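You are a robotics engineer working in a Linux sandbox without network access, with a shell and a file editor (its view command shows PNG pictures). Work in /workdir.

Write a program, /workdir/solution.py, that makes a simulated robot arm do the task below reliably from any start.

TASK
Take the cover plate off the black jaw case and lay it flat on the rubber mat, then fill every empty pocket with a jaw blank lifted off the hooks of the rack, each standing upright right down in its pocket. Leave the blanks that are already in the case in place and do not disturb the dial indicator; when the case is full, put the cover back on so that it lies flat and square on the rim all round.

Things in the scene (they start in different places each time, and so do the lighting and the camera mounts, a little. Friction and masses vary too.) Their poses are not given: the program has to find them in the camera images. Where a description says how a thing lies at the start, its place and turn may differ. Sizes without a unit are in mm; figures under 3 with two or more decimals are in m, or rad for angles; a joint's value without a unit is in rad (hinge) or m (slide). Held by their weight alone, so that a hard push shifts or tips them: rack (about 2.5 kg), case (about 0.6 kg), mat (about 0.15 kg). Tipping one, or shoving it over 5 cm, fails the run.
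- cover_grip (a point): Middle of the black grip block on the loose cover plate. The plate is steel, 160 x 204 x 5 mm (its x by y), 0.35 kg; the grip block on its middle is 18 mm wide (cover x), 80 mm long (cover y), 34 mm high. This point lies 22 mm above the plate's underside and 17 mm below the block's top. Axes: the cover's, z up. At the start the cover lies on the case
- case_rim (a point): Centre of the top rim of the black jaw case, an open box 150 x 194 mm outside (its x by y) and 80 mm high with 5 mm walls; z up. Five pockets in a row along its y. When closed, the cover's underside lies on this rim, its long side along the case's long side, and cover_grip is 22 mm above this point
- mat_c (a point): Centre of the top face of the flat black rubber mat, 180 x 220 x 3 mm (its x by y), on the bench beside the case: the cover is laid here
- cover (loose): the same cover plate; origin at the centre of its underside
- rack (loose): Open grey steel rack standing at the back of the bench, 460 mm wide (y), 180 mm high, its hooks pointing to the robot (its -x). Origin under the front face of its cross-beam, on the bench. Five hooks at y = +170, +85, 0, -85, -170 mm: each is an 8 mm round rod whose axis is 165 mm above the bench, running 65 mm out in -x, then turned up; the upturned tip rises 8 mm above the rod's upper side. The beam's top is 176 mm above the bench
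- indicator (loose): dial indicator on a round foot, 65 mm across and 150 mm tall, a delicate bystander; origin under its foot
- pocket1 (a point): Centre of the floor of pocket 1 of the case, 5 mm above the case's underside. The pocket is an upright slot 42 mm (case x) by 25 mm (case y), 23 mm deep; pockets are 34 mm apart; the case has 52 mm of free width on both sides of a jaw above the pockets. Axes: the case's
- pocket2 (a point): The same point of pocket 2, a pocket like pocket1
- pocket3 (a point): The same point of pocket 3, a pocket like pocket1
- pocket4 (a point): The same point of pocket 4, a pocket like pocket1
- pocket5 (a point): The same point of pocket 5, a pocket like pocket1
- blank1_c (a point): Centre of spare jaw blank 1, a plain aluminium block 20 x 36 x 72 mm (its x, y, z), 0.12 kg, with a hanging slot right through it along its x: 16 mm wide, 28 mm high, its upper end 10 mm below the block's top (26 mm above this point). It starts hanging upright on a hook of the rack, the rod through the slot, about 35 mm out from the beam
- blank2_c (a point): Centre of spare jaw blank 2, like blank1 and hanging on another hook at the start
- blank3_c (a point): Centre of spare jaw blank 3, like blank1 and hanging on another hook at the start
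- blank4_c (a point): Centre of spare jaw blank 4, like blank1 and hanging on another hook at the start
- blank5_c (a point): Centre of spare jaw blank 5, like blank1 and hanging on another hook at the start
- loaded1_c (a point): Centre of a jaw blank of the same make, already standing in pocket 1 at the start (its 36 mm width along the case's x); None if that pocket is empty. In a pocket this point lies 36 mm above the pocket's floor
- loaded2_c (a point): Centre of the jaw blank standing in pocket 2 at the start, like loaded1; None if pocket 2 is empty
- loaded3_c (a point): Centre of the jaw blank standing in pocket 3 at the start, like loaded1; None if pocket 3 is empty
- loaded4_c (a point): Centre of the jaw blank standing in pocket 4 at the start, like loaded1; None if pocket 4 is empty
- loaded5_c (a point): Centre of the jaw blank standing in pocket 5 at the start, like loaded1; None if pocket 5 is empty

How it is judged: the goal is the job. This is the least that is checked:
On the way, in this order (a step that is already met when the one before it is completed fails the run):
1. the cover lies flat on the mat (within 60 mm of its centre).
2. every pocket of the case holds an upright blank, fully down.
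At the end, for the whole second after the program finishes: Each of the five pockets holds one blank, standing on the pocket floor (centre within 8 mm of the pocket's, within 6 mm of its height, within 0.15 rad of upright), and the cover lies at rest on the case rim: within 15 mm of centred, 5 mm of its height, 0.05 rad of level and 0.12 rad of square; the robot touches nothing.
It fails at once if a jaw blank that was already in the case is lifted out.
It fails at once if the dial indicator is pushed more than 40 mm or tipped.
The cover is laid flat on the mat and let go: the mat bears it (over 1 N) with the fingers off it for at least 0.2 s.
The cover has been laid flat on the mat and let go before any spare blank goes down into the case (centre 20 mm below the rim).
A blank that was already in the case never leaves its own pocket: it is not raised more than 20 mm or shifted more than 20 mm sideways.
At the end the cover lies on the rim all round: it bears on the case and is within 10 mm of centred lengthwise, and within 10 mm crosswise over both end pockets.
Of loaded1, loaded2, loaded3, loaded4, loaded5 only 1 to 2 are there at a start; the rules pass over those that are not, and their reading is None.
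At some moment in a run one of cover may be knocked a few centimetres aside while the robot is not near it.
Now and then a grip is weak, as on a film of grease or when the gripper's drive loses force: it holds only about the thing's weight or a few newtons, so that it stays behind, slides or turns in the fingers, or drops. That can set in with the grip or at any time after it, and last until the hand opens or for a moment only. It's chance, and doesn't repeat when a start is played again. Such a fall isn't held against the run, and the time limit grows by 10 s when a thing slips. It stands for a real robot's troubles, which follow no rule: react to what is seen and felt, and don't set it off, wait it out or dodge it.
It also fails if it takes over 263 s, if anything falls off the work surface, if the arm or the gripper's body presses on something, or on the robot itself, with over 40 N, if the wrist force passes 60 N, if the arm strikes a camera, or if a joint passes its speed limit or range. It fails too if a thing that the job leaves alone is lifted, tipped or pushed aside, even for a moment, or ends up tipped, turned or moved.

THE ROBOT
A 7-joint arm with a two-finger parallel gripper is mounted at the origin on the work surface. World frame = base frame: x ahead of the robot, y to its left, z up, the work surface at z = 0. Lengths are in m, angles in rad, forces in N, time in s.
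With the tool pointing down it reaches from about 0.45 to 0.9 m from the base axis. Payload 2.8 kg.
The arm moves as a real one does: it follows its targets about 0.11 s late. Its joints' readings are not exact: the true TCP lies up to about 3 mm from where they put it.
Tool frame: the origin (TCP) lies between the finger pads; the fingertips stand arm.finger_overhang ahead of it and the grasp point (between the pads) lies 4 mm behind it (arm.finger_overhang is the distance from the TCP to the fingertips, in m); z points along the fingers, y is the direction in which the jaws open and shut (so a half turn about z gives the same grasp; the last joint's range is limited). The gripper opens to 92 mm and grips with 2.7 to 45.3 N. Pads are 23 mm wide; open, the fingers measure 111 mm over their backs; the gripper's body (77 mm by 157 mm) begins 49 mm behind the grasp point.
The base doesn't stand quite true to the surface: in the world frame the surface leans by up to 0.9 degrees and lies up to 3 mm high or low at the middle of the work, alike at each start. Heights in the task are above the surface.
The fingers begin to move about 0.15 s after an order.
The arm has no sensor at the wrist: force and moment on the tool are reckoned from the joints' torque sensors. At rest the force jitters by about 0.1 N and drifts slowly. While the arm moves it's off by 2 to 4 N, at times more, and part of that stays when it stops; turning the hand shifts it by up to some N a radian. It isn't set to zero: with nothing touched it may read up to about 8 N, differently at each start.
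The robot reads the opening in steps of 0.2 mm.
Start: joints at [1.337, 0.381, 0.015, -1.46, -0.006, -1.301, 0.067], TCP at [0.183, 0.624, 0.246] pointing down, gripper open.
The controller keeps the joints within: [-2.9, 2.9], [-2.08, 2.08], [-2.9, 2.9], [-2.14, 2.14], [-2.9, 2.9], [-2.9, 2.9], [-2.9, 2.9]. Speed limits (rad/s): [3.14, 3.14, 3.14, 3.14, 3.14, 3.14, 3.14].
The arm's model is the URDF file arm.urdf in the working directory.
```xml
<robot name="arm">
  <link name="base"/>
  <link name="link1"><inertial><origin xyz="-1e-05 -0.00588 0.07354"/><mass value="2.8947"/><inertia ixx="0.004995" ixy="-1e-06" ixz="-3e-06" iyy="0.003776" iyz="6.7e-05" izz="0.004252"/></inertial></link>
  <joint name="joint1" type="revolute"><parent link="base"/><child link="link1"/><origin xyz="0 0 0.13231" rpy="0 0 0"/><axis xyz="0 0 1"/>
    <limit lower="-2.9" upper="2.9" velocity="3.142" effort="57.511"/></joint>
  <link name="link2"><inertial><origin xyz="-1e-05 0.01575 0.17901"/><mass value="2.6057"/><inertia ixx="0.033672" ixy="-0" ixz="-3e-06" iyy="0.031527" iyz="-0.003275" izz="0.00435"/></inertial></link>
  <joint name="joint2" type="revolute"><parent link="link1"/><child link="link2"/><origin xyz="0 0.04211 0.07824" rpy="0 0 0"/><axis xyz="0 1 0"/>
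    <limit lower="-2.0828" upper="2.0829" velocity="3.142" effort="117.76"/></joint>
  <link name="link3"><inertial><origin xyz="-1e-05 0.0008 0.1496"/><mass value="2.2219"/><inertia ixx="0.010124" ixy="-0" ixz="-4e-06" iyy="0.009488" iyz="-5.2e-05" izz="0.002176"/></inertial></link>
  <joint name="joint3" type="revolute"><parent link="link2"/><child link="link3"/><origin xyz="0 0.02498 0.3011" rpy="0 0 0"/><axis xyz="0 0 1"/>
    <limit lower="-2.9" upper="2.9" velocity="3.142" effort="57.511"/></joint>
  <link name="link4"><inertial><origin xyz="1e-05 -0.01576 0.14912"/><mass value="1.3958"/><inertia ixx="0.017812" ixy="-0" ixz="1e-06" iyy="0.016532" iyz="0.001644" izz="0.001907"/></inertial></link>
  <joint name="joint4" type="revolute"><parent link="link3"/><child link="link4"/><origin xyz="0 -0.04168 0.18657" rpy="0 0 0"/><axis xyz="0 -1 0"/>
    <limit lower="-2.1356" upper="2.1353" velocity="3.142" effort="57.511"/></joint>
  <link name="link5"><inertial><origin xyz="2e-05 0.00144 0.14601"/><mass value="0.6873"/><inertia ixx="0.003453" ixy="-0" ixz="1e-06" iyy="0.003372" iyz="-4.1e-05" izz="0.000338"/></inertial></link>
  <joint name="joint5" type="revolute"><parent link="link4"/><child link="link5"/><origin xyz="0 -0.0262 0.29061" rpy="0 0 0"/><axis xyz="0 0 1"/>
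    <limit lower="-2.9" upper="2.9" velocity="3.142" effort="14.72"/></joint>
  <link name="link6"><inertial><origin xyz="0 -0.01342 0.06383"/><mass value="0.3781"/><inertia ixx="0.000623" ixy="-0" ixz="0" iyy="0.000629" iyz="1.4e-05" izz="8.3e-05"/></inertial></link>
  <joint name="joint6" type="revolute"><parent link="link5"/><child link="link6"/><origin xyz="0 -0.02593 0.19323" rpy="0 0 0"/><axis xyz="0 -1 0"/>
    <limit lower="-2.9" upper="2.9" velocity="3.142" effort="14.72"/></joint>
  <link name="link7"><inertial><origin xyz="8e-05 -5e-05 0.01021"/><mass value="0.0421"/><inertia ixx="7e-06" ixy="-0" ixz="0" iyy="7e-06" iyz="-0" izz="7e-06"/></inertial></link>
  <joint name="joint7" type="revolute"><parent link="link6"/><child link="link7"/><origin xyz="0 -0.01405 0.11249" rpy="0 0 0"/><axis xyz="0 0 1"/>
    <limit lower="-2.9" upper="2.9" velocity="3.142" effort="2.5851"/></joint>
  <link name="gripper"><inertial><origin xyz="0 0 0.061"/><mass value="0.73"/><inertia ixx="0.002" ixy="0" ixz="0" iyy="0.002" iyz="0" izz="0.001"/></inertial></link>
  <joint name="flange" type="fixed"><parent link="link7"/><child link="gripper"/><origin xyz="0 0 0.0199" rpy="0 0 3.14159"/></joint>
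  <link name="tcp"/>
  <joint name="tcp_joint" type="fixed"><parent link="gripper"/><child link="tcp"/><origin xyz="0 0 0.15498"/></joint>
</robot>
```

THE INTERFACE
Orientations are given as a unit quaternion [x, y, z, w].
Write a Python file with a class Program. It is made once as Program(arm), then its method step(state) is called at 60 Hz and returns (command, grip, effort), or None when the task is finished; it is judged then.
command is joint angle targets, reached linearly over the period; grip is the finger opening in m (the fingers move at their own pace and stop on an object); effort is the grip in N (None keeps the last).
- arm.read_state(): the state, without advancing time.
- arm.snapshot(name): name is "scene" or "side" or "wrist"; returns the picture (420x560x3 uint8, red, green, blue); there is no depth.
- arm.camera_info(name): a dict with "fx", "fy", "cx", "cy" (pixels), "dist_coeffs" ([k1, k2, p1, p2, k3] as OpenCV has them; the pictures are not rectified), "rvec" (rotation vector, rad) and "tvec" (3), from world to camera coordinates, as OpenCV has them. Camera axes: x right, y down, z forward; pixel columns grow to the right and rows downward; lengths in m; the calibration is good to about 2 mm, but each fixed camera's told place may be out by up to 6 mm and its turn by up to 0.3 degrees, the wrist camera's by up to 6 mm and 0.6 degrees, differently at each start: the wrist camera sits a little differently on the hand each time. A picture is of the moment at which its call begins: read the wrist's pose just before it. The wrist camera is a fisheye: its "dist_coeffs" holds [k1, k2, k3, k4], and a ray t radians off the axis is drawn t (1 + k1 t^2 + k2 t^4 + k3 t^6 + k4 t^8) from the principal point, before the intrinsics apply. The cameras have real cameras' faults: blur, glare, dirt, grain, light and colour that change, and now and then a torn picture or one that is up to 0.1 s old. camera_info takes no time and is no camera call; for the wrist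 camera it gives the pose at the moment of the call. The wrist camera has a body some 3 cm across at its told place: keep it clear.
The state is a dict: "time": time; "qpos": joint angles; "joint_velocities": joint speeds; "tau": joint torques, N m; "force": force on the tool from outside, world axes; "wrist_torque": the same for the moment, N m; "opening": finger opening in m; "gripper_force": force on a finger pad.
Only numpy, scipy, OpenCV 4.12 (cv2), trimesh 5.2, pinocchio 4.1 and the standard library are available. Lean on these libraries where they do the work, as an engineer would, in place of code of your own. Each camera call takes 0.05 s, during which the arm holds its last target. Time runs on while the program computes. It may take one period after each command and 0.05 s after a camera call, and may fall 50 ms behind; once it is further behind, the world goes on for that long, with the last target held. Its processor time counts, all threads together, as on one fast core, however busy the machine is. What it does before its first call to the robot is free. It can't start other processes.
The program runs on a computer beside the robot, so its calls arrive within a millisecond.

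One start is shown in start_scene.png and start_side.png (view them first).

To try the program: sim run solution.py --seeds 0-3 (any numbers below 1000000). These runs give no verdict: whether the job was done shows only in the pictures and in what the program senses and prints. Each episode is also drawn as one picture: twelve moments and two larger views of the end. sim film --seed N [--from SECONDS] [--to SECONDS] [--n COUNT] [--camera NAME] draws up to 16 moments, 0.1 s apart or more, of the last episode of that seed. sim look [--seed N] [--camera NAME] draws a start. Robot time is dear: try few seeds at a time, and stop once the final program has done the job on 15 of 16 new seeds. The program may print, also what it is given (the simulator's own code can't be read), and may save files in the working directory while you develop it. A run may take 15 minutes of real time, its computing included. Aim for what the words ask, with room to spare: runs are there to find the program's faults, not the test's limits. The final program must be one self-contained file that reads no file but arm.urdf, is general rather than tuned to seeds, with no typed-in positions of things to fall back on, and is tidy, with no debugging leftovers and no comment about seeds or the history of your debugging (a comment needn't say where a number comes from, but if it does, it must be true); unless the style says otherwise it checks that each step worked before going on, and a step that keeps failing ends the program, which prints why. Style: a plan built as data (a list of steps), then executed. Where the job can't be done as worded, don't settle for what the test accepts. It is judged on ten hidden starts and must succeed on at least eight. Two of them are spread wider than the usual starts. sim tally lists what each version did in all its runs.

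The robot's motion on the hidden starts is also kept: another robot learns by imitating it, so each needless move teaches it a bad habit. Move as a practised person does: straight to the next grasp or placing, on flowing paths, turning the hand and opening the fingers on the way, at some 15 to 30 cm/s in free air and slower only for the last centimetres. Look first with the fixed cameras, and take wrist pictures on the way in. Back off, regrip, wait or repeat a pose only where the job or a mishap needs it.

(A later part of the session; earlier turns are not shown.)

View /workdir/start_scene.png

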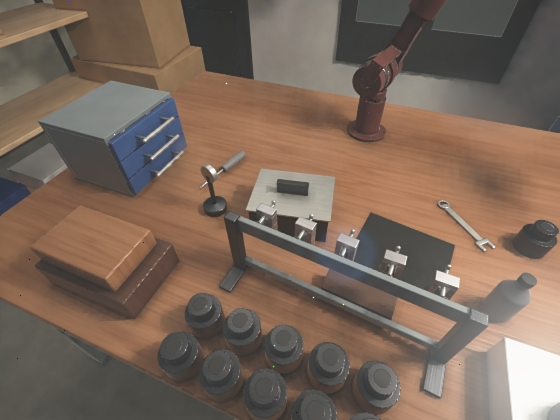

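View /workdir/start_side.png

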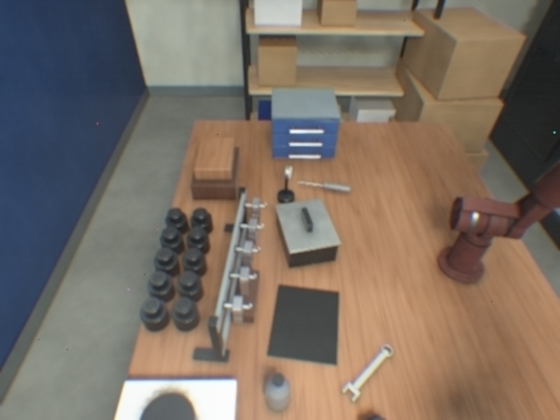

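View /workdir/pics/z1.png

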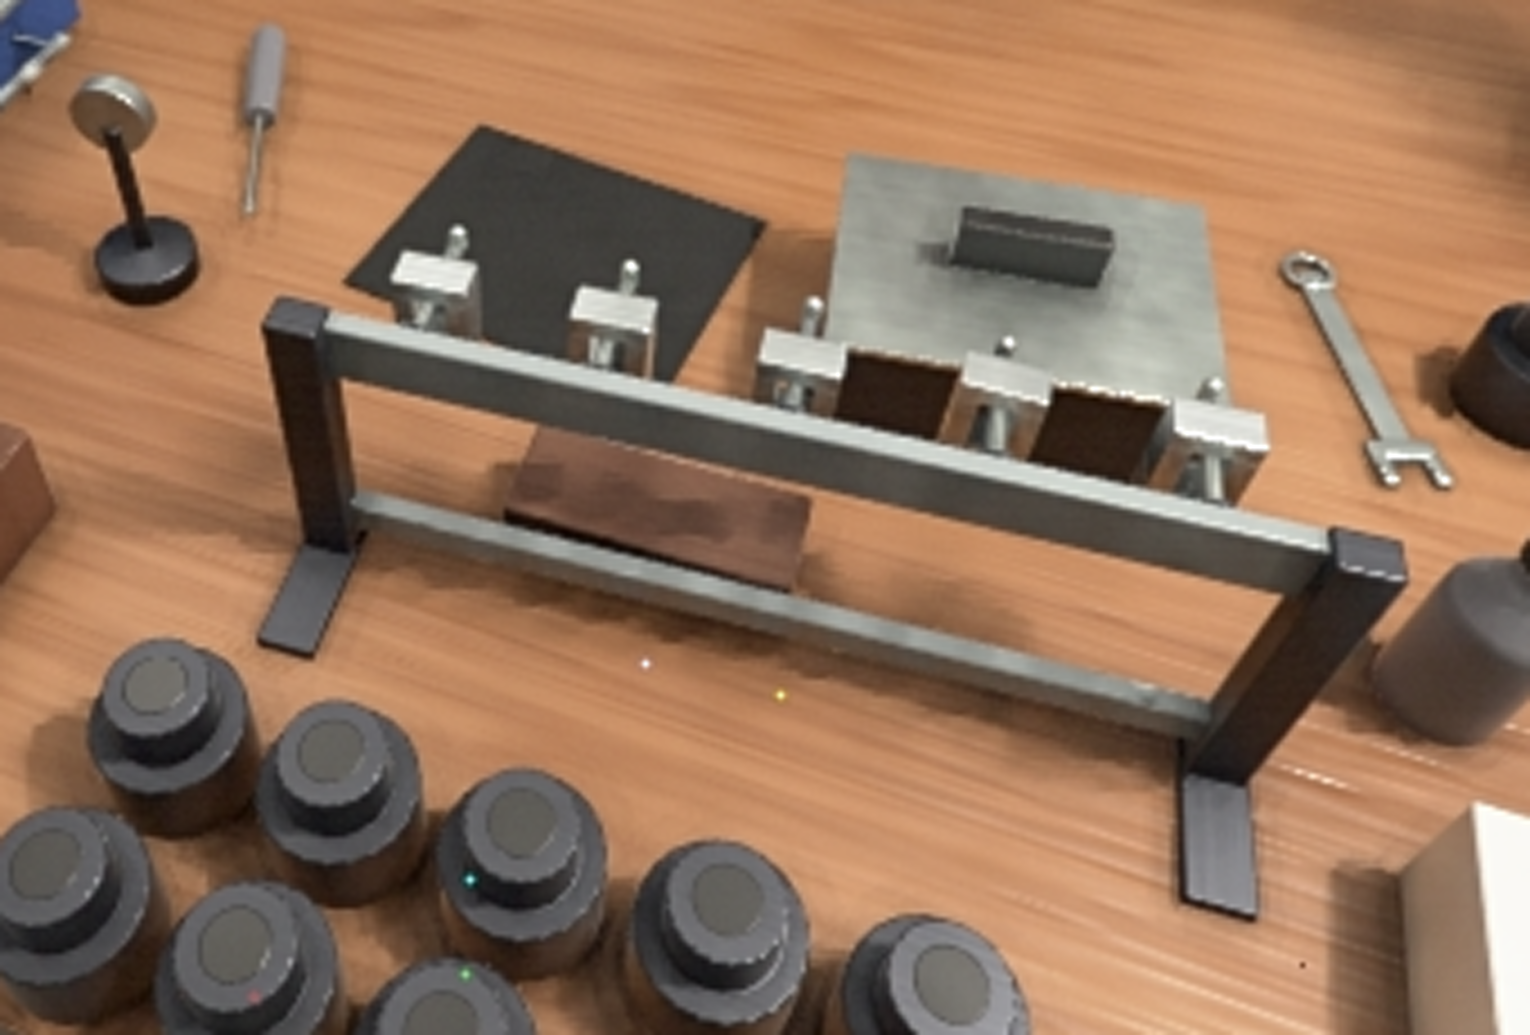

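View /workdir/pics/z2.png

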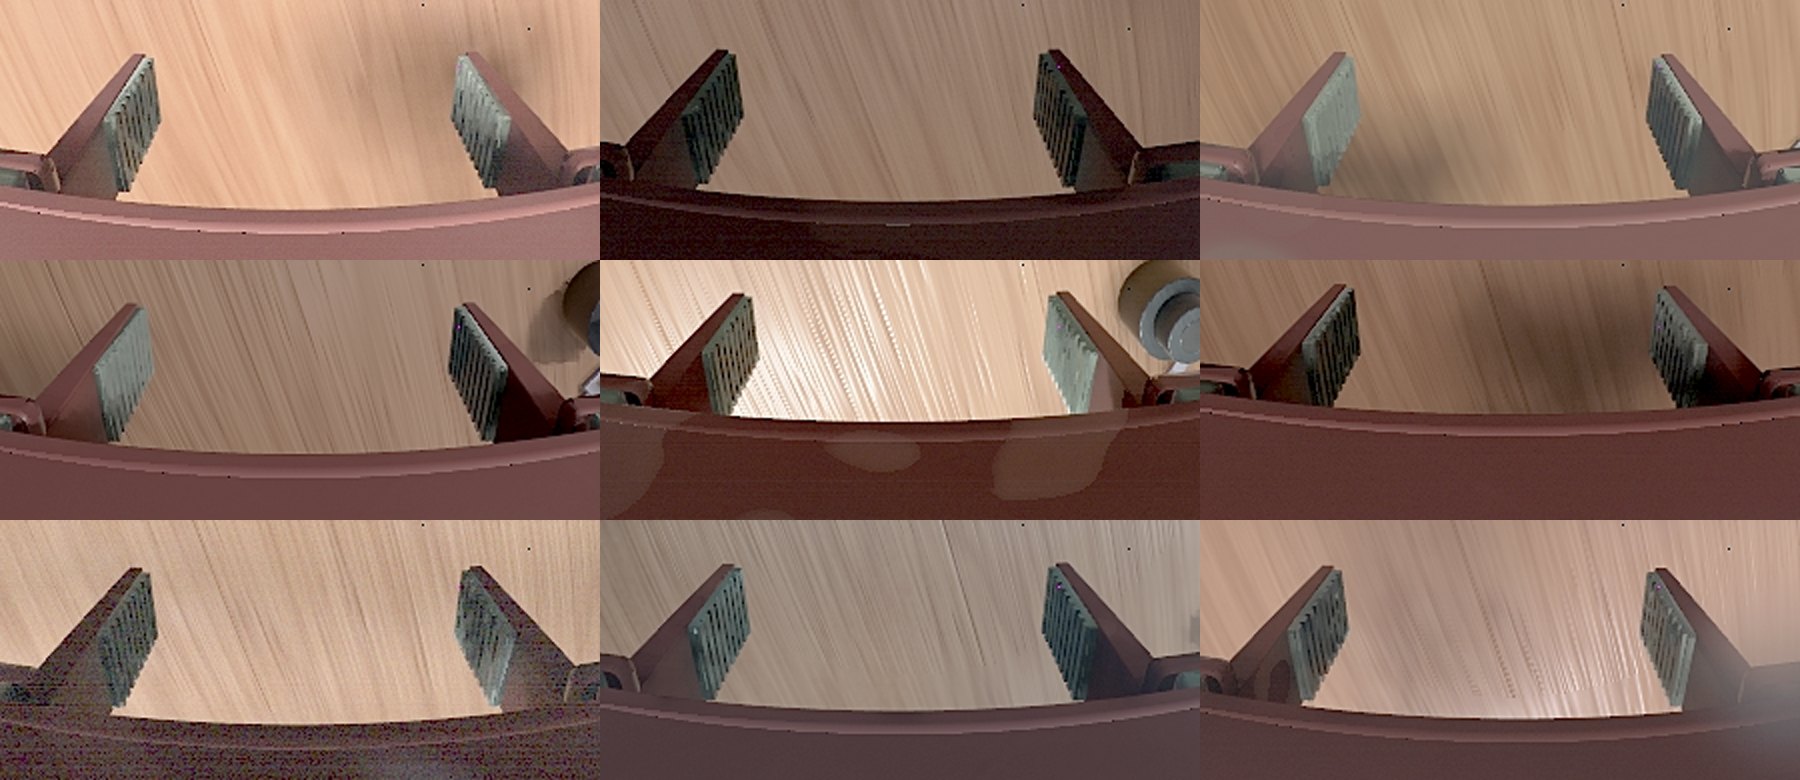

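```bash
cd /workdir; cat > dev/t1.py <<'E'
import pickle,cv2,numpy as np,pinocchio as pin
np.set_printoptions(precision=4,suppress=True,linewidth=150)
m=pin.buildModelFromUrdf('arm.urdf');D=m.createData();f=m.getFrameId('tcp')
d=pickle.load(open('data/s0.pkl','rb'))
pin.framesForwardKinematics(m,D,d['state']['qpos']);T=D.oMf[f].homogeneous;print(T)
i=d['info']['wrist'];C=np.eye(4);C[:3,:3]=cv2.Rodrigues(i['rvec'])[0];C[:3,3]=i['tvec']
M=np.linalg.inv(T)@np.linalg.inv(C);print(M)
def ray(i,uv):
    K=np.array([[i['fx'],0,i['cx']],[0,i['fy'],i['cy']],[0,0,1]])
    n=cv2.undistortPoints(np.array([[uv]],float),K,i['dist_coeffs'])[0,0]
    R=cv2.Rodrigues(i['rvec'])[0];return -R.T@i['tvec'],R.T@np.r_[n,1]
d=pickle.load(open('data/s13.pkl','rb'))
def P(x,y,z):
    o,r=ray(d['info']['scene'],(170+(x+.5)/4.5-.5,150+(y+.5)/4.5-.5));return o+r*(z-o[2])/r[2]
bl=np.array([P(x,y,.179) for x,y in [(435,272),(614,305),(802,351),(1005,375),(1218,425)]]);print(bl, np.diff(bl,axis=0))
ey=bl[-1]-bl[0];ey/=np.linalg.norm(ey);ex=np.cross(ey,[0,0,1]);R=np.c_[ex,ey,[0,0,1]];o=bl.mean(0)+ex*.035;o[2]=0
for n,x,y,z in [('postL',277,297,.18),('postL',327,308,.18),('postL',316,332,.18),('postL',263,322,.18),('postR',1337,530,.18),('postR',1401,542,.18),('postR',1405,578,.18),('postR',1338,567,.18),
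 ('beam',330,312,.176),('beam',326,333,.176),('beam',1332,537,.176),('beam',1330,557,.176),('footL',259,640,.006),('footL',314,652,.006),('footL',362,535,.006),('footR',1183,900,.006),('footR',1257,912,.006),('footR',1178,742,.006),
 ('postLb',303,545,.006),('postLb',345,552,.006),('postRb',1185,770,.006),('postRb',1248,783,.006),('wood',505,510,.02),('wood',792,580,.02),('wood',810,497,.02)]:
    print(n,R.T@(P(x,y,z)-o))
print(o,ey)
for x,y in [(848,155),(1203,205),(1225,395)]: print(P(x,y,.085))
for x,y in [(481,125),(768,222),(346,283)]: print(P(x,y,.003))
E
python3 dev/t1.py
```

```text
[[ 0.2815  0.9596 -0.0009  0.1824]
 [ 0.9596 -0.2815  0.0001  0.624 ]
 [-0.0001 -0.0009 -1.      0.2463]
 [ 0.      0.      0.      1.    ]]
[[-0.0001 -0.963  -0.2694  0.0701]
 [ 1.     -0.0001  0.0001  0.0017]
 [-0.0001 -0.2694  0.963  -0.1349]
 [ 0.      0.      0.      1.    ]]
[[ 0.6367 -0.1016  0.179 ]
 [ 0.6276 -0.0181  0.179 ]
 [ 0.6249  0.0668  0.179 ]
 [ 0.6079  0.1507  0.179 ]
 [ 0.6046  0.236   0.179 ]] [[-0.0091  0.0835  0.    ]
 [-0.0027  0.0848 -0.    ]
 [-0.017   0.0839  0.    ]
 [-0.0033  0.0853 -0.    ]]
postL [-0.0002 -0.2329  0.18  ]
postL [ 0.0003 -0.2087  0.18  ]
postL [ 0.015  -0.2082  0.18  ]
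postL [ 0.0156 -0.2331  0.18  ]
postR [0.0082 0.2096 0.18  ]
postR [0.0076 0.2324 0.18  ]
postR [0.0243 0.2312 0.18  ]
postR [0.0257 0.2077 0.18  ]
beam [-0.0011 -0.2082  0.176 ]
beam [ 0.0112 -0.2054  0.176 ]
beam [0.0088 0.2093 0.176 ]
beam [0.0186 0.2073 0.176 ]
footL [ 0.0763 -0.2351  0.006 ]
footL [ 0.0753 -0.206   0.006 ]
footL [ 0.0042 -0.2063  0.006 ]
footR [0.0868 0.2039 0.006 ]
footR [0.0836 0.2344 0.006 ]
footR [0.0115 0.2061 0.006 ]
postLb [ 0.0183 -0.2344  0.006 ]
postLb [ 0.0165 -0.2113  0.006 ]
postRb [0.025  0.2084 0.006 ]
postRb [0.0239 0.236  0.006 ]
wood [-0.022 -0.134  0.02 ]
wood [-0.0193  0.018   0.02  ]
wood [-0.0725  0.0207  0.02  ]
[0.6552 0.0701 0.    ] [-0.0947  0.9955 -0.    ]
[0.3764 0.0529 0.085 ]
[0.3487 0.2537 0.085 ]
[0.4939 0.2682 0.085 ]
[ 0.3364 -0.2037  0.003 ]
[0.363  0.0108 0.003 ]
[ 0.5108 -0.2258  0.003 ]
```

```bash
cd /workdir; cat > dev/coarse.py <<'E'
import pickle,cv2,numpy as np,time,sys
cv2.setNumThreads(1)
class View:
    def __init__(s,info,img,fish=False):
        s.f=np.array([info['fx'],info['fy']]);s.c=np.array([info['cx'],info['cy']]);s.k=info['dist_coeffs'];s.fish=fish
        s.R=cv2.Rodrigues(np.asarray(info['rvec'],float))[0];s.t=info['tvec']
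        s.img=img
        s.log=np.log(cv2.GaussianBlur(img.astype(np.float32),(0,0),0.8)+12)
    def proj(s,P):
        p=P@s.R.T+s.t
        n=p[...,:2]/p[...,2:];r2=(n**2).sum(-1,keepdims=True)
        return n*(1+s.k[0]*r2+s.k[1]*r2*r2)*s.f+s.c
CELL=.004;N=280;MID=np.array([.55,0.03])
def plan(views,z):
    g=(np.arange(0,N+1,4)-N/2)*CELL
    g=(np.arange(N)-N/2)*CELL
    X,Y=np.meshgrid(g+MID[0],g+MID[1]);P=np.dstack([X,Y,np.full_like(X,z)])
    out=np.zeros((N,N,4),np.float32)
    for v in views:
        uv=v.proj(P).astype(np.float32)
        L=cv2.remap(v.log,uv,None,cv2.INTER_LINEAR,borderMode=cv2.BORDER_REPLICATE)
        lum=L.mean(2);red=L[...,0]-L[...,2]
        A=np.dstack([lum,red*1.5])
        gx=cv2.Sobel(A,-1,1,0)/8;gy=cv2.Sobel(A,-1,0,1)/8
        xx,yy,xy=(gx*gx).sum(2),(gy*gy).sum(2),(gx*gy).sum(2)
        e=xx+yy+.06**2
        wood=np.median(red[N//4:-N//4:3,N//4:-N//4:3]);lm=np.median(lum[N//4:-N//4:3,N//4:-N//4:3])
        F=np.dstack([(xx-yy)/e,2*xy/e,np.clip(1.6-2*red/wood,0,1),np.clip(lum-lm,-1,1)])
        out+=F
    return cv2.GaussianBlur(out/len(views),(0,0),.8)
def outline(z,hx,hy,w,cx=0,cy=0):
    return [('ex',z,cx+s*hx,cy,0,hy,w) for s in(-1,1)]+[('ey',z,cx,cy+s*hy,hx,0,w) for s in(-1,1)]
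COVER=outline(.085,.08,.102,.5)+outline(.119,.009,.04,.1)+[('grey',.085,0,0,.075,.097,1),('lum',.119,0,0,.004,.034,-.5),('lum',.085,0,0,.075,.097,.5)]
MAT=outline(.003,.09,.11,.5)+[('grey',.003,0,0,.085,.105,1),('lum',.003,0,0,.085,.105,-1)]
RACK=[('ex',.178,0,0,0,.21,.7),('ex',.178,.012,0,0,.21,.3),('grey',.178,.006,0,.004,.22,.7)]
for y in np.arange(-2,3)*.085: RACK+=[('ey',.178,-.035,y+s*.018,.008,0,.15) for s in(-1,1)]+[('lum',.178,-.035,y,.006,.014,.2),('grey',.178,-.035,y,.006,.014,.1)]
for s in(-1,1):RACK+=[('lum',.178,.008,s*.22,.004,.008,-.2),('ey',.178,.008,s*.232,.006,0,.2)]
def search(views,tpl,yaws):
    maps={z:plan(views,z) for z in {t[1] for t in tpl}}
    res=[];m=62
    for a in yaws:
        c,s=np.cos(a),np.sin(a);Rm=np.array([[c,-s],[s,c]]);W=np.c_[Rm,N/2-Rm@[N/2,N/2]]
        feat={}
        for z,F in maps.items():
            G=cv2.warpAffine(F,W,(N,N),flags=cv2.INTER_LINEAR|cv2.WARP_INVERSE_MAP)
            e=G[...,0]*np.float32(np.cos(2*a))+G[...,1]*np.float32(np.sin(2*a))
            feat[z]={'ex':e,'ey':-e,'grey':G[...,2],'lum':G[...,3]}
        S=np.zeros((N-2*m,N-2*m),np.float32);cache={}
        for k,z,x,y,hx,hy,w in tpl:
            key=(k,z,hx,hy)
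            if key not in cache: cache[key]=cv2.blur(feat[z][k],(2*round(hx/CELL)+1,2*round(hy/CELL)+1))
            i,j=round(y/CELL),round(x/CELL)
            S+=w*cache[key][m+i:N-m+i,m+j:N-m+j]
        _,v,_,(j,i)=cv2.minMaxLoc(S)
        res.append((v,*(MID+Rm@((np.array([j,i])+m-N/2)*CELL)),a))
    res.sort(reverse=True);return np.array(res)
if __name__=='__main__':
  np.set_printoptions(precision=3,suppress=True,linewidth=150)
  ims=[];out={}
  for sd in range(24):
    d=pickle.load(open(f'data/s{sd}.pkl','rb'));t=time.process_time()
    V=[View(d['info'][c],d['img'][c][0]) for c in('scene','side')]
    im=d['img']['side'][0].copy();print(sd,end=' ');out[sd]={}
    for nm,tpl,z,h in(('cover',COVER,.085,(.08,.102)),('mat',MAT,.003,(.09,.11)),('rack',RACK,.178,(.04,.23))):
        r=search(V,tpl,np.radians(np.arange(-42,43,3)));b=r[0];out[sd][nm]=b[1:]
        far=r[np.hypot(*(r[:,1:3]-b[1:3]).T)>.04]
        print(nm,b,'%.2f'%(far[0,0] if len(far) else 0),end=' | ')
        c,s=np.cos(b[3]),np.sin(b[3]);q=np.array([[1,1],[1,-1],[-1,-1],[-1,1]])*h
        if nm=='rack':q[:2,0]=0
        cv2.polylines(im,[V[1].proj(np.c_[q@np.array([[c,s],[-s,c]])+b[1:3],[z]*4]).round().astype(np.int32)],True,(0,255,0))
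    print('%.2f'%(time.process_time()-t));ims.append(im[130:400,180:420])
  pickle.dump(out,open('data/coarse.pkl','wb'))
  cv2.imwrite('pics/z1.png',np.vstack([np.hstack(ims[i*6:i*6+6]) for i in range(4)])[...,::-1])
E
python3 dev/coarse.py
```

View /workdir/pics/z1.png

```text
0 cover [2.767 0.486 0.058 0.   ] 0.00 | mat [ 2.481  0.49  -0.224 -0.157] 1.51 | rack [ 2.62   0.652  0.034 -0.157] 2.00 | 0.72
1 cover [ 2.573  0.507 -0.18  -0.052] 0.00 | mat [2.539 0.49  0.114 0.   ] 1.47 | rack [2.739 0.694 0.026 0.052] 2.42 | 0.58
2 cover [ 2.799  0.45   0.059 -0.209] 0.00 | mat [ 2.799  0.452 -0.217 -0.105] 1.51 | rack [2.757 0.675 0.009 0.052] 1.27 | 0.58
3 cover [ 2.706  0.442 -0.115 -0.157] 1.19 | mat [2.947 0.418 0.178 0.   ] 1.44 | rack [ 2.648  0.653  0.085 -0.052] 1.56 | 0.59
4 cover [2.546 0.424 0.238 0.105] 0.00 | mat [ 2.28   0.424 -0.033  0.209] 1.52 | rack [ 2.797  0.613 -0.019  0.262] 1.57 | 0.60
5 cover [2.667 0.466 0.022 0.   ] 0.00 | mat [ 2.604  0.475 -0.265  0.157] 1.54 | rack [ 2.669  0.672  0.078 -0.105] 1.47 | 0.61
6 cover [ 2.619  0.492  0.088 -0.105] 0.00 | mat [ 2.646  0.484 -0.215  0.157] 1.58 | rack [ 2.785  0.661  0.072 -0.209] 1.35 | 0.57
7 cover [ 2.496  0.42  -0.137 -0.105] 1.09 | mat [2.966 0.401 0.126 0.052] 1.39 | rack [ 2.765  0.625 -0.035 -0.157] 1.49 | 0.55
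8 cover [2.304 0.438 0.139 0.105] 0.00 | mat [ 2.101  0.442 -0.138  0.   ] 1.55 | rack [ 2.188  0.639 -0.039 -0.052] 1.76 | 0.59
9 cover [2.765 0.486 0.178 0.157] 0.00 | mat [ 2.632  0.465 -0.123 -0.157] 1.51 | rack [ 2.419  0.688 -0.011  0.052] 1.44 | 0.59
10 cover [ 2.645  0.425 -0.196  0.105] 0.00 | mat [ 2.777  0.423  0.061 -0.052] 1.40 | rack [ 2.458  0.69  -0.013 -0.105] 1.57 | 0.54
11 cover [ 2.685  0.438  0.191 -0.105] 0.00 | mat [ 2.372  0.431 -0.109 -0.157] 1.54 | rack [ 2.962  0.658 -0.026  0.   ] 1.64 | 0.56
12 cover [ 2.839  0.458 -0.169  0.105] 1.15 | mat [2.858 0.474 0.114 0.   ] 1.34 | rack [2.961 0.686 0.046 0.   ] 1.42 | 0.57
13 cover [2.858 0.44  0.159 0.105] 1.14 | mat [ 2.835  0.435 -0.111 -0.105] 1.49 | rack [2.869 0.658 0.07  0.105] 1.33 | 0.53
14 cover [ 2.77   0.466  0.14  -0.157] 1.06 | mat [ 2.366  0.474 -0.126 -0.052] 1.27 | rack [2.653 0.676 0.069 0.052] 1.48 | 0.54
15 cover [2.857 0.483 0.136 0.105] 0.00 | mat [ 2.402  0.482 -0.152  0.209] 1.30 | rack [ 2.844  0.678 -0.002  0.   ] 1.49 | 0.54
16 cover [ 2.288  0.414 -0.206  0.105] 0.00 | mat [2.741 0.431 0.088 0.157] 1.34 | rack [ 2.343  0.637  0.016 -0.209] 1.57 | 0.62
17 cover [ 2.783  0.464  0.129 -0.157] 0.00 | mat [ 2.721  0.458 -0.154  0.   ] 1.46 | rack [2.495 0.674 0.04  0.052] 2.15 | 0.58
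18 cover [2.693 0.497 0.207 0.052] 0.00 | mat [ 2.353  0.478 -0.086  0.105] 1.57 | rack [ 2.534  0.682  0.07  -0.157] 1.42 | 0.53
19 cover [ 2.301  0.445  0.1   -0.052] 0.00 | mat [ 2.434  0.434 -0.187 -0.209] 1.50 | rack [ 2.741  0.608  0.088 -0.105] 1.50 | 0.57
20 cover [ 2.779  0.449 -0.107  0.052] 0.00 | mat [2.716 0.466 0.178 0.105] 1.49 | rack [ 2.88   0.633 -0.023 -0.105] 2.04 | 0.76
21 cover [ 2.602  0.457  0.106 -0.157] 0.00 | mat [ 2.587  0.469 -0.191  0.052] 1.35 | rack [ 2.545  0.657  0.008 -0.052] 1.79 | 0.78
22 cover [2.823 0.49  0.16  0.209] 0.00 | mat [ 2.79   0.474 -0.13   0.052] 1.41 | rack [ 2.917  0.672  0.086 -0.105] 1.67 | 0.79
23 cover [ 2.836  0.473  0.208 -0.157] 1.26 | mat [ 2.728  0.462 -0.077  0.157] 1.32 | rack [ 3.059  0.675 -0.007 -0.105] 1.65 | 0.78
```

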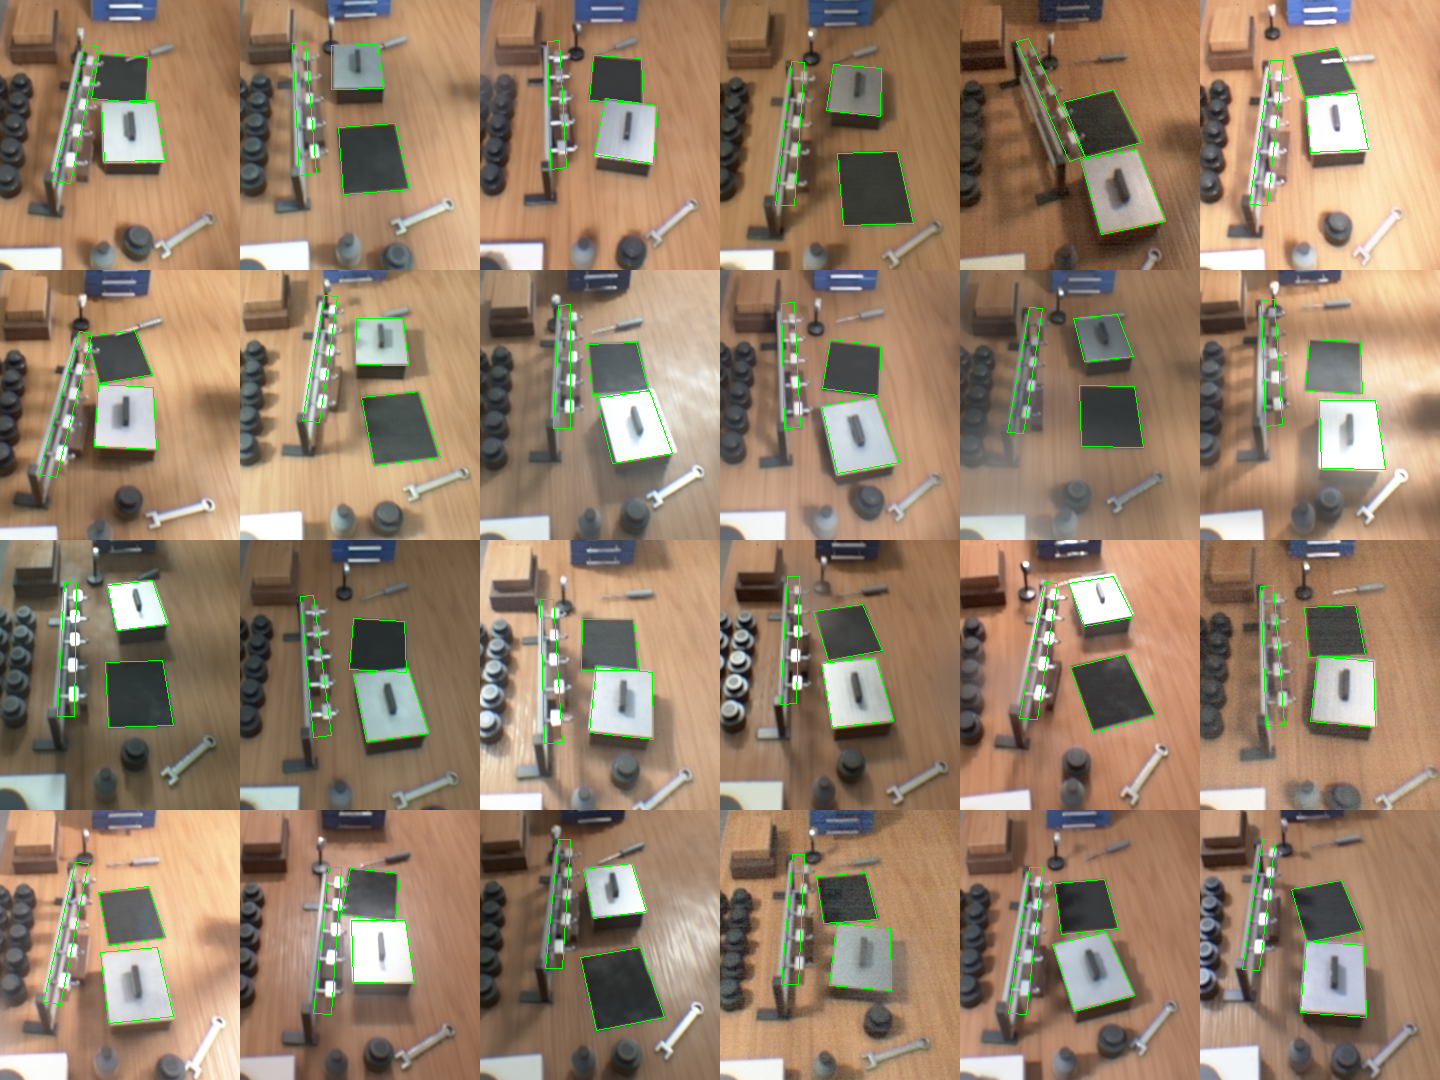

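```bash
cd /workdir; cat > dev/head.txt <<'E'
E
python3 - <<'E'
src=open('/workdir/dev/coarse.py').read().split("if __name__")[0]
src+='''
import pinocchio as pin, collections
from scipy.spatial.transform import Rotation as Rot
DOWN=np.diag([1.,-1,-1]);DT=1/60
class Program:
    def __init__(s,arm):
        s.arm=arm;s.m=pin.buildModelFromUrdf('arm.urdf');s.D=s.m.createData();s.f=s.m.getFrameId('tcp')
        s.st=arm.read_state();s.q=s.st['qpos'].copy();s.q0=s.q.copy();T=s.fk(s.q)
        s.car=np.r_[T[:3,3],Rot.from_matrix(T[:3,:3]@DOWN).as_euler('xyz')]
        s.w=np.hanning(22)[1:-1];s.w/=s.w.sum();s.h=collections.deque([s.car.copy()]*20,20)
        s.grip=.092;s.eff=35;s.log=[];s.pics=[];s.g=s.run();s.tag='start'
    def fk(s,q):
        pin.framesForwardKinematics(s.m,s.D,q);return s.D.oMf[s.f].homogeneous.copy()
    def ik(s,p):
        R=Rot.from_euler('xyz',p[3:]).as_matrix()@DOWN;q=s.q.copy()
        for i in range(3):
            T=s.fk(q);J=pin.computeFrameJacobian(s.m,s.D,q,s.f,pin.LOCAL_WORLD_ALIGNED)
            e=np.r_[p[:3]-T[:3,3],pin.log3(R@T[:3,:3].T)]
            J=np.vstack([J,[0,0,1,0,0,0,0]]);e=np.r_[e,-.02*q[2]]
            q=q+np.linalg.solve(J.T@J+1e-6*np.eye(7),J.T@e)
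        return q
    def move(s,x,y,z,yaw,v=.25):
        g=np.array([x,y,z,0,0,yaw]);a=s.car.copy()
        n=int(max(np.linalg.norm((g-a)[:3])/v,abs(g[5]-a[5])/1.5)/DT)+1
        for k in range(n): s.car=a+(g-a)*(k+1)/n;yield
    def wait(s,t):
        for k in range(int(t/DT)):yield
    def snap(s,name,cam='wrist'):
        st=s.arm.read_state();i=s.arm.camera_info(cam);im=s.arm.snapshot(cam);s.pics.append(dict(name=name,cam=cam,st=st,info=i,img=im));return i,im
    def run(s):
        V=[View(*s.snap('start',c)) for c in('scene','side')];s.snap('start')
        Y=np.radians(np.arange(-30,31,1.5))
        c,m,r=[search(V,t,Y)[0][1:] for t in(COVER,MAT,RACK)];s.est=(c,m,r);print(c,m,r)
        H=np.pi/2;s.grip=.06
        yield from s.move(c[0]-.03,c[1]+.1,.25,c[2]+H);s.snap('moving')
        yield from s.move(c[0],c[1],.2,c[2]+H);yield from s.wait(.5);s.snap('cover_hi')
        yield from s.move(c[0],c[1],.15,c[2]+H,.1);yield from s.wait(.5);s.snap('cover_lo')
        yield from s.move(c[0],c[1],.101,c[2]+H,.1);yield from s.wait(.5);s.snap('cover_at')
        s.grip=0;s.tag='close';yield from s.wait(1);s.snap('cover_grip');s.tag='lift'
        yield from s.move(c[0],c[1],.125,c[2]+H,.1);yield from s.wait(.6);s.snap('cover_held');s.tag='carry'
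        yield from s.move(m[0]-.005,m[1],.125,m[2]+H);yield from s.move(m[0]-.005,m[1],.04,m[2]+H,.15);s.tag='touch'
        yield from s.move(m[0]-.005,m[1],.034,m[2]+H,.02);f0=s.st['force'][2]
        for _ in s.move(m[0]-.005,m[1],.01,m[2]+H,.015):
            if s.st['force'][2]-f0>7: break
            yield
        T=s.fk(s.st['qpos']);print('touch',T[:3,3]);s.car[2]=T[2,3];s.h.extend([s.car.copy()]*20);s.tag='open'
        yield from s.wait(.3);s.grip=.06;yield from s.wait(.6);s.snap('mat');s.tag='free'
        yield from s.move(m[0]-.005,m[1],.2,m[2]+H);yield from s.wait(.5);s.snap('mat_hi');s.snap('open','side');s.snap('open','scene')
        yield from s.move(c[0],c[1],.2,c[2]+H);yield from s.wait(.5);s.snap('case_hi')
        yield from s.move(c[0],c[1],.13,c[2]+H);yield from s.wait(.5);s.snap('case_lo')
        b=r[:2]-.035*np.array([np.cos(r[2]),np.sin(r[2])]);o=b-.06*np.array([np.cos(r[2]),np.sin(r[2])])
        yield from s.move(c[0],c[1],.24,c[2]+H)
        yield from s.move(*o,.24,r[2]);yield from s.wait(.5);s.snap('rack_out')
        yield from s.move(*b,.21,r[2]);yield from s.wait(.5);s.snap('rack_hi')
        yield from s.move(*b,.153,r[2],.1);yield from s.wait(.5);s.snap('rack_at')
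        s.grip=0;s.tag='close';yield from s.wait(.8);s.snap('rack_grip');s.tag='lift'
        yield from s.move(*b,.167,r[2],.05);yield from s.wait(.5);s.snap('rack_lift');s.tag='pull'
        yield from s.move(*o,.167,r[2],.1);yield from s.wait(.5);s.snap('rack_pulled');s.tag='carry'
        yield from s.move(c[0],c[1],.167,c[2]+H);yield from s.wait(.5);s.snap('held_hi')
        yield from s.move(c[0],c[1],.14,c[2]+H);yield from s.wait(.5);s.snap('held_lo')
    def step(s,st):
        s.st=st
        try: next(s.g)
        except StopIteration:
            tag='%d'%(time.time()*1000);pickle.dump(dict(log=s.log,pics=s.pics,est=s.est),open('data/cap_%s.pkl'%tag,'wb'));print('TAG',tag);return None
        s.h.append(s.car.copy());p=s.w@np.array(s.h);s.q=s.ik(p)
        s.log.append(dict(st=st,p=p,q=s.q,tag=s.tag,grip=s.grip,T=s.fk(st['qpos'])))
        return s.q,s.grip,s.eff
'''
open('/workdir/dev/exp1.py','w').write(src)
E
cat > dev/run.sh <<'E'
#!/bin/bash
# usage: run.sh prog seeds prefix
cd /workdir; sim run $1 --seeds $2 > /tmp/o.txt 2>&1; cat /tmp/o.txt
python3 - $3 <<'P'
import re,os,sys
t=open('/tmp/o.txt').read()
for blk in re.split(r'(?m)^(?=seed \d+:)',t):
    a=re.match(r'seed (\d+):',blk);b=re.search(r'TAG (\d+)',blk)
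    if a and b: os.rename(f'data/cap_{b[1]}.pkl',f'data/{sys.argv[1]}{a[1]}.pkl')
P
E
chmod +x dev/run.sh; time dev/run.sh dev/exp1.py 13-15 e
```

```text
seed 13: ran (26.14 s, 0.38 s of it while the program computed)
  peaks (forces smoothed over 0.04 s; joint_speed as a share of its limit): {'wrist_N': 3.89, 'joint_speed': 0.42}
  printed:
    [0.4399913  0.16075965 0.13089969] [ 0.43498131 -0.1081691  -0.13089969] [0.65914405 0.07068877 0.07853982]
    touch [ 0.45622935 -0.11225641  0.02829361]
    TAG 1799216778852
seed 14: ran (25.97 s, 0.23 s of it while the program computed)
  peaks (forces smoothed over 0.04 s; joint_speed as a share of its limit): {'wrist_N': 8.86, 'joint_speed': 0.42}
  printed:
    [ 0.46624887  0.14046153 -0.15707963] [ 0.47371944 -0.12622188 -0.05235988] [0.67301514 0.06923361 0.02617994]
    touch [ 0.46873354 -0.12620087  0.01377017]
    TAG 1799216850848
seed 15: ran (25.95 s, 0.22 s of it while the program computed)
  peaks (forces smoothed over 0.04 s; joint_speed as a share of its limit): {'wrist_N': 8.07, 'joint_speed': 0.41}
  printed:
    [0.48569905 0.13327336 0.07853982] [ 0.48229008 -0.15341038  0.18325957] [ 0.678 -0.002  0.   ]
    touch [ 0.47736099 -0.15341032  0.02200343]
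    TAG 1799216780357
seed 13 drawn, picture: /workdir/pics/film_27_13.png
seed 14 drawn, picture: /workdir/pics/film_27_14.png
seed 15 drawn, picture: /workdir/pics/film_27_15.png
3 run

real	2m31.247s
user	0m0.102s
sys	0m0.037s
```

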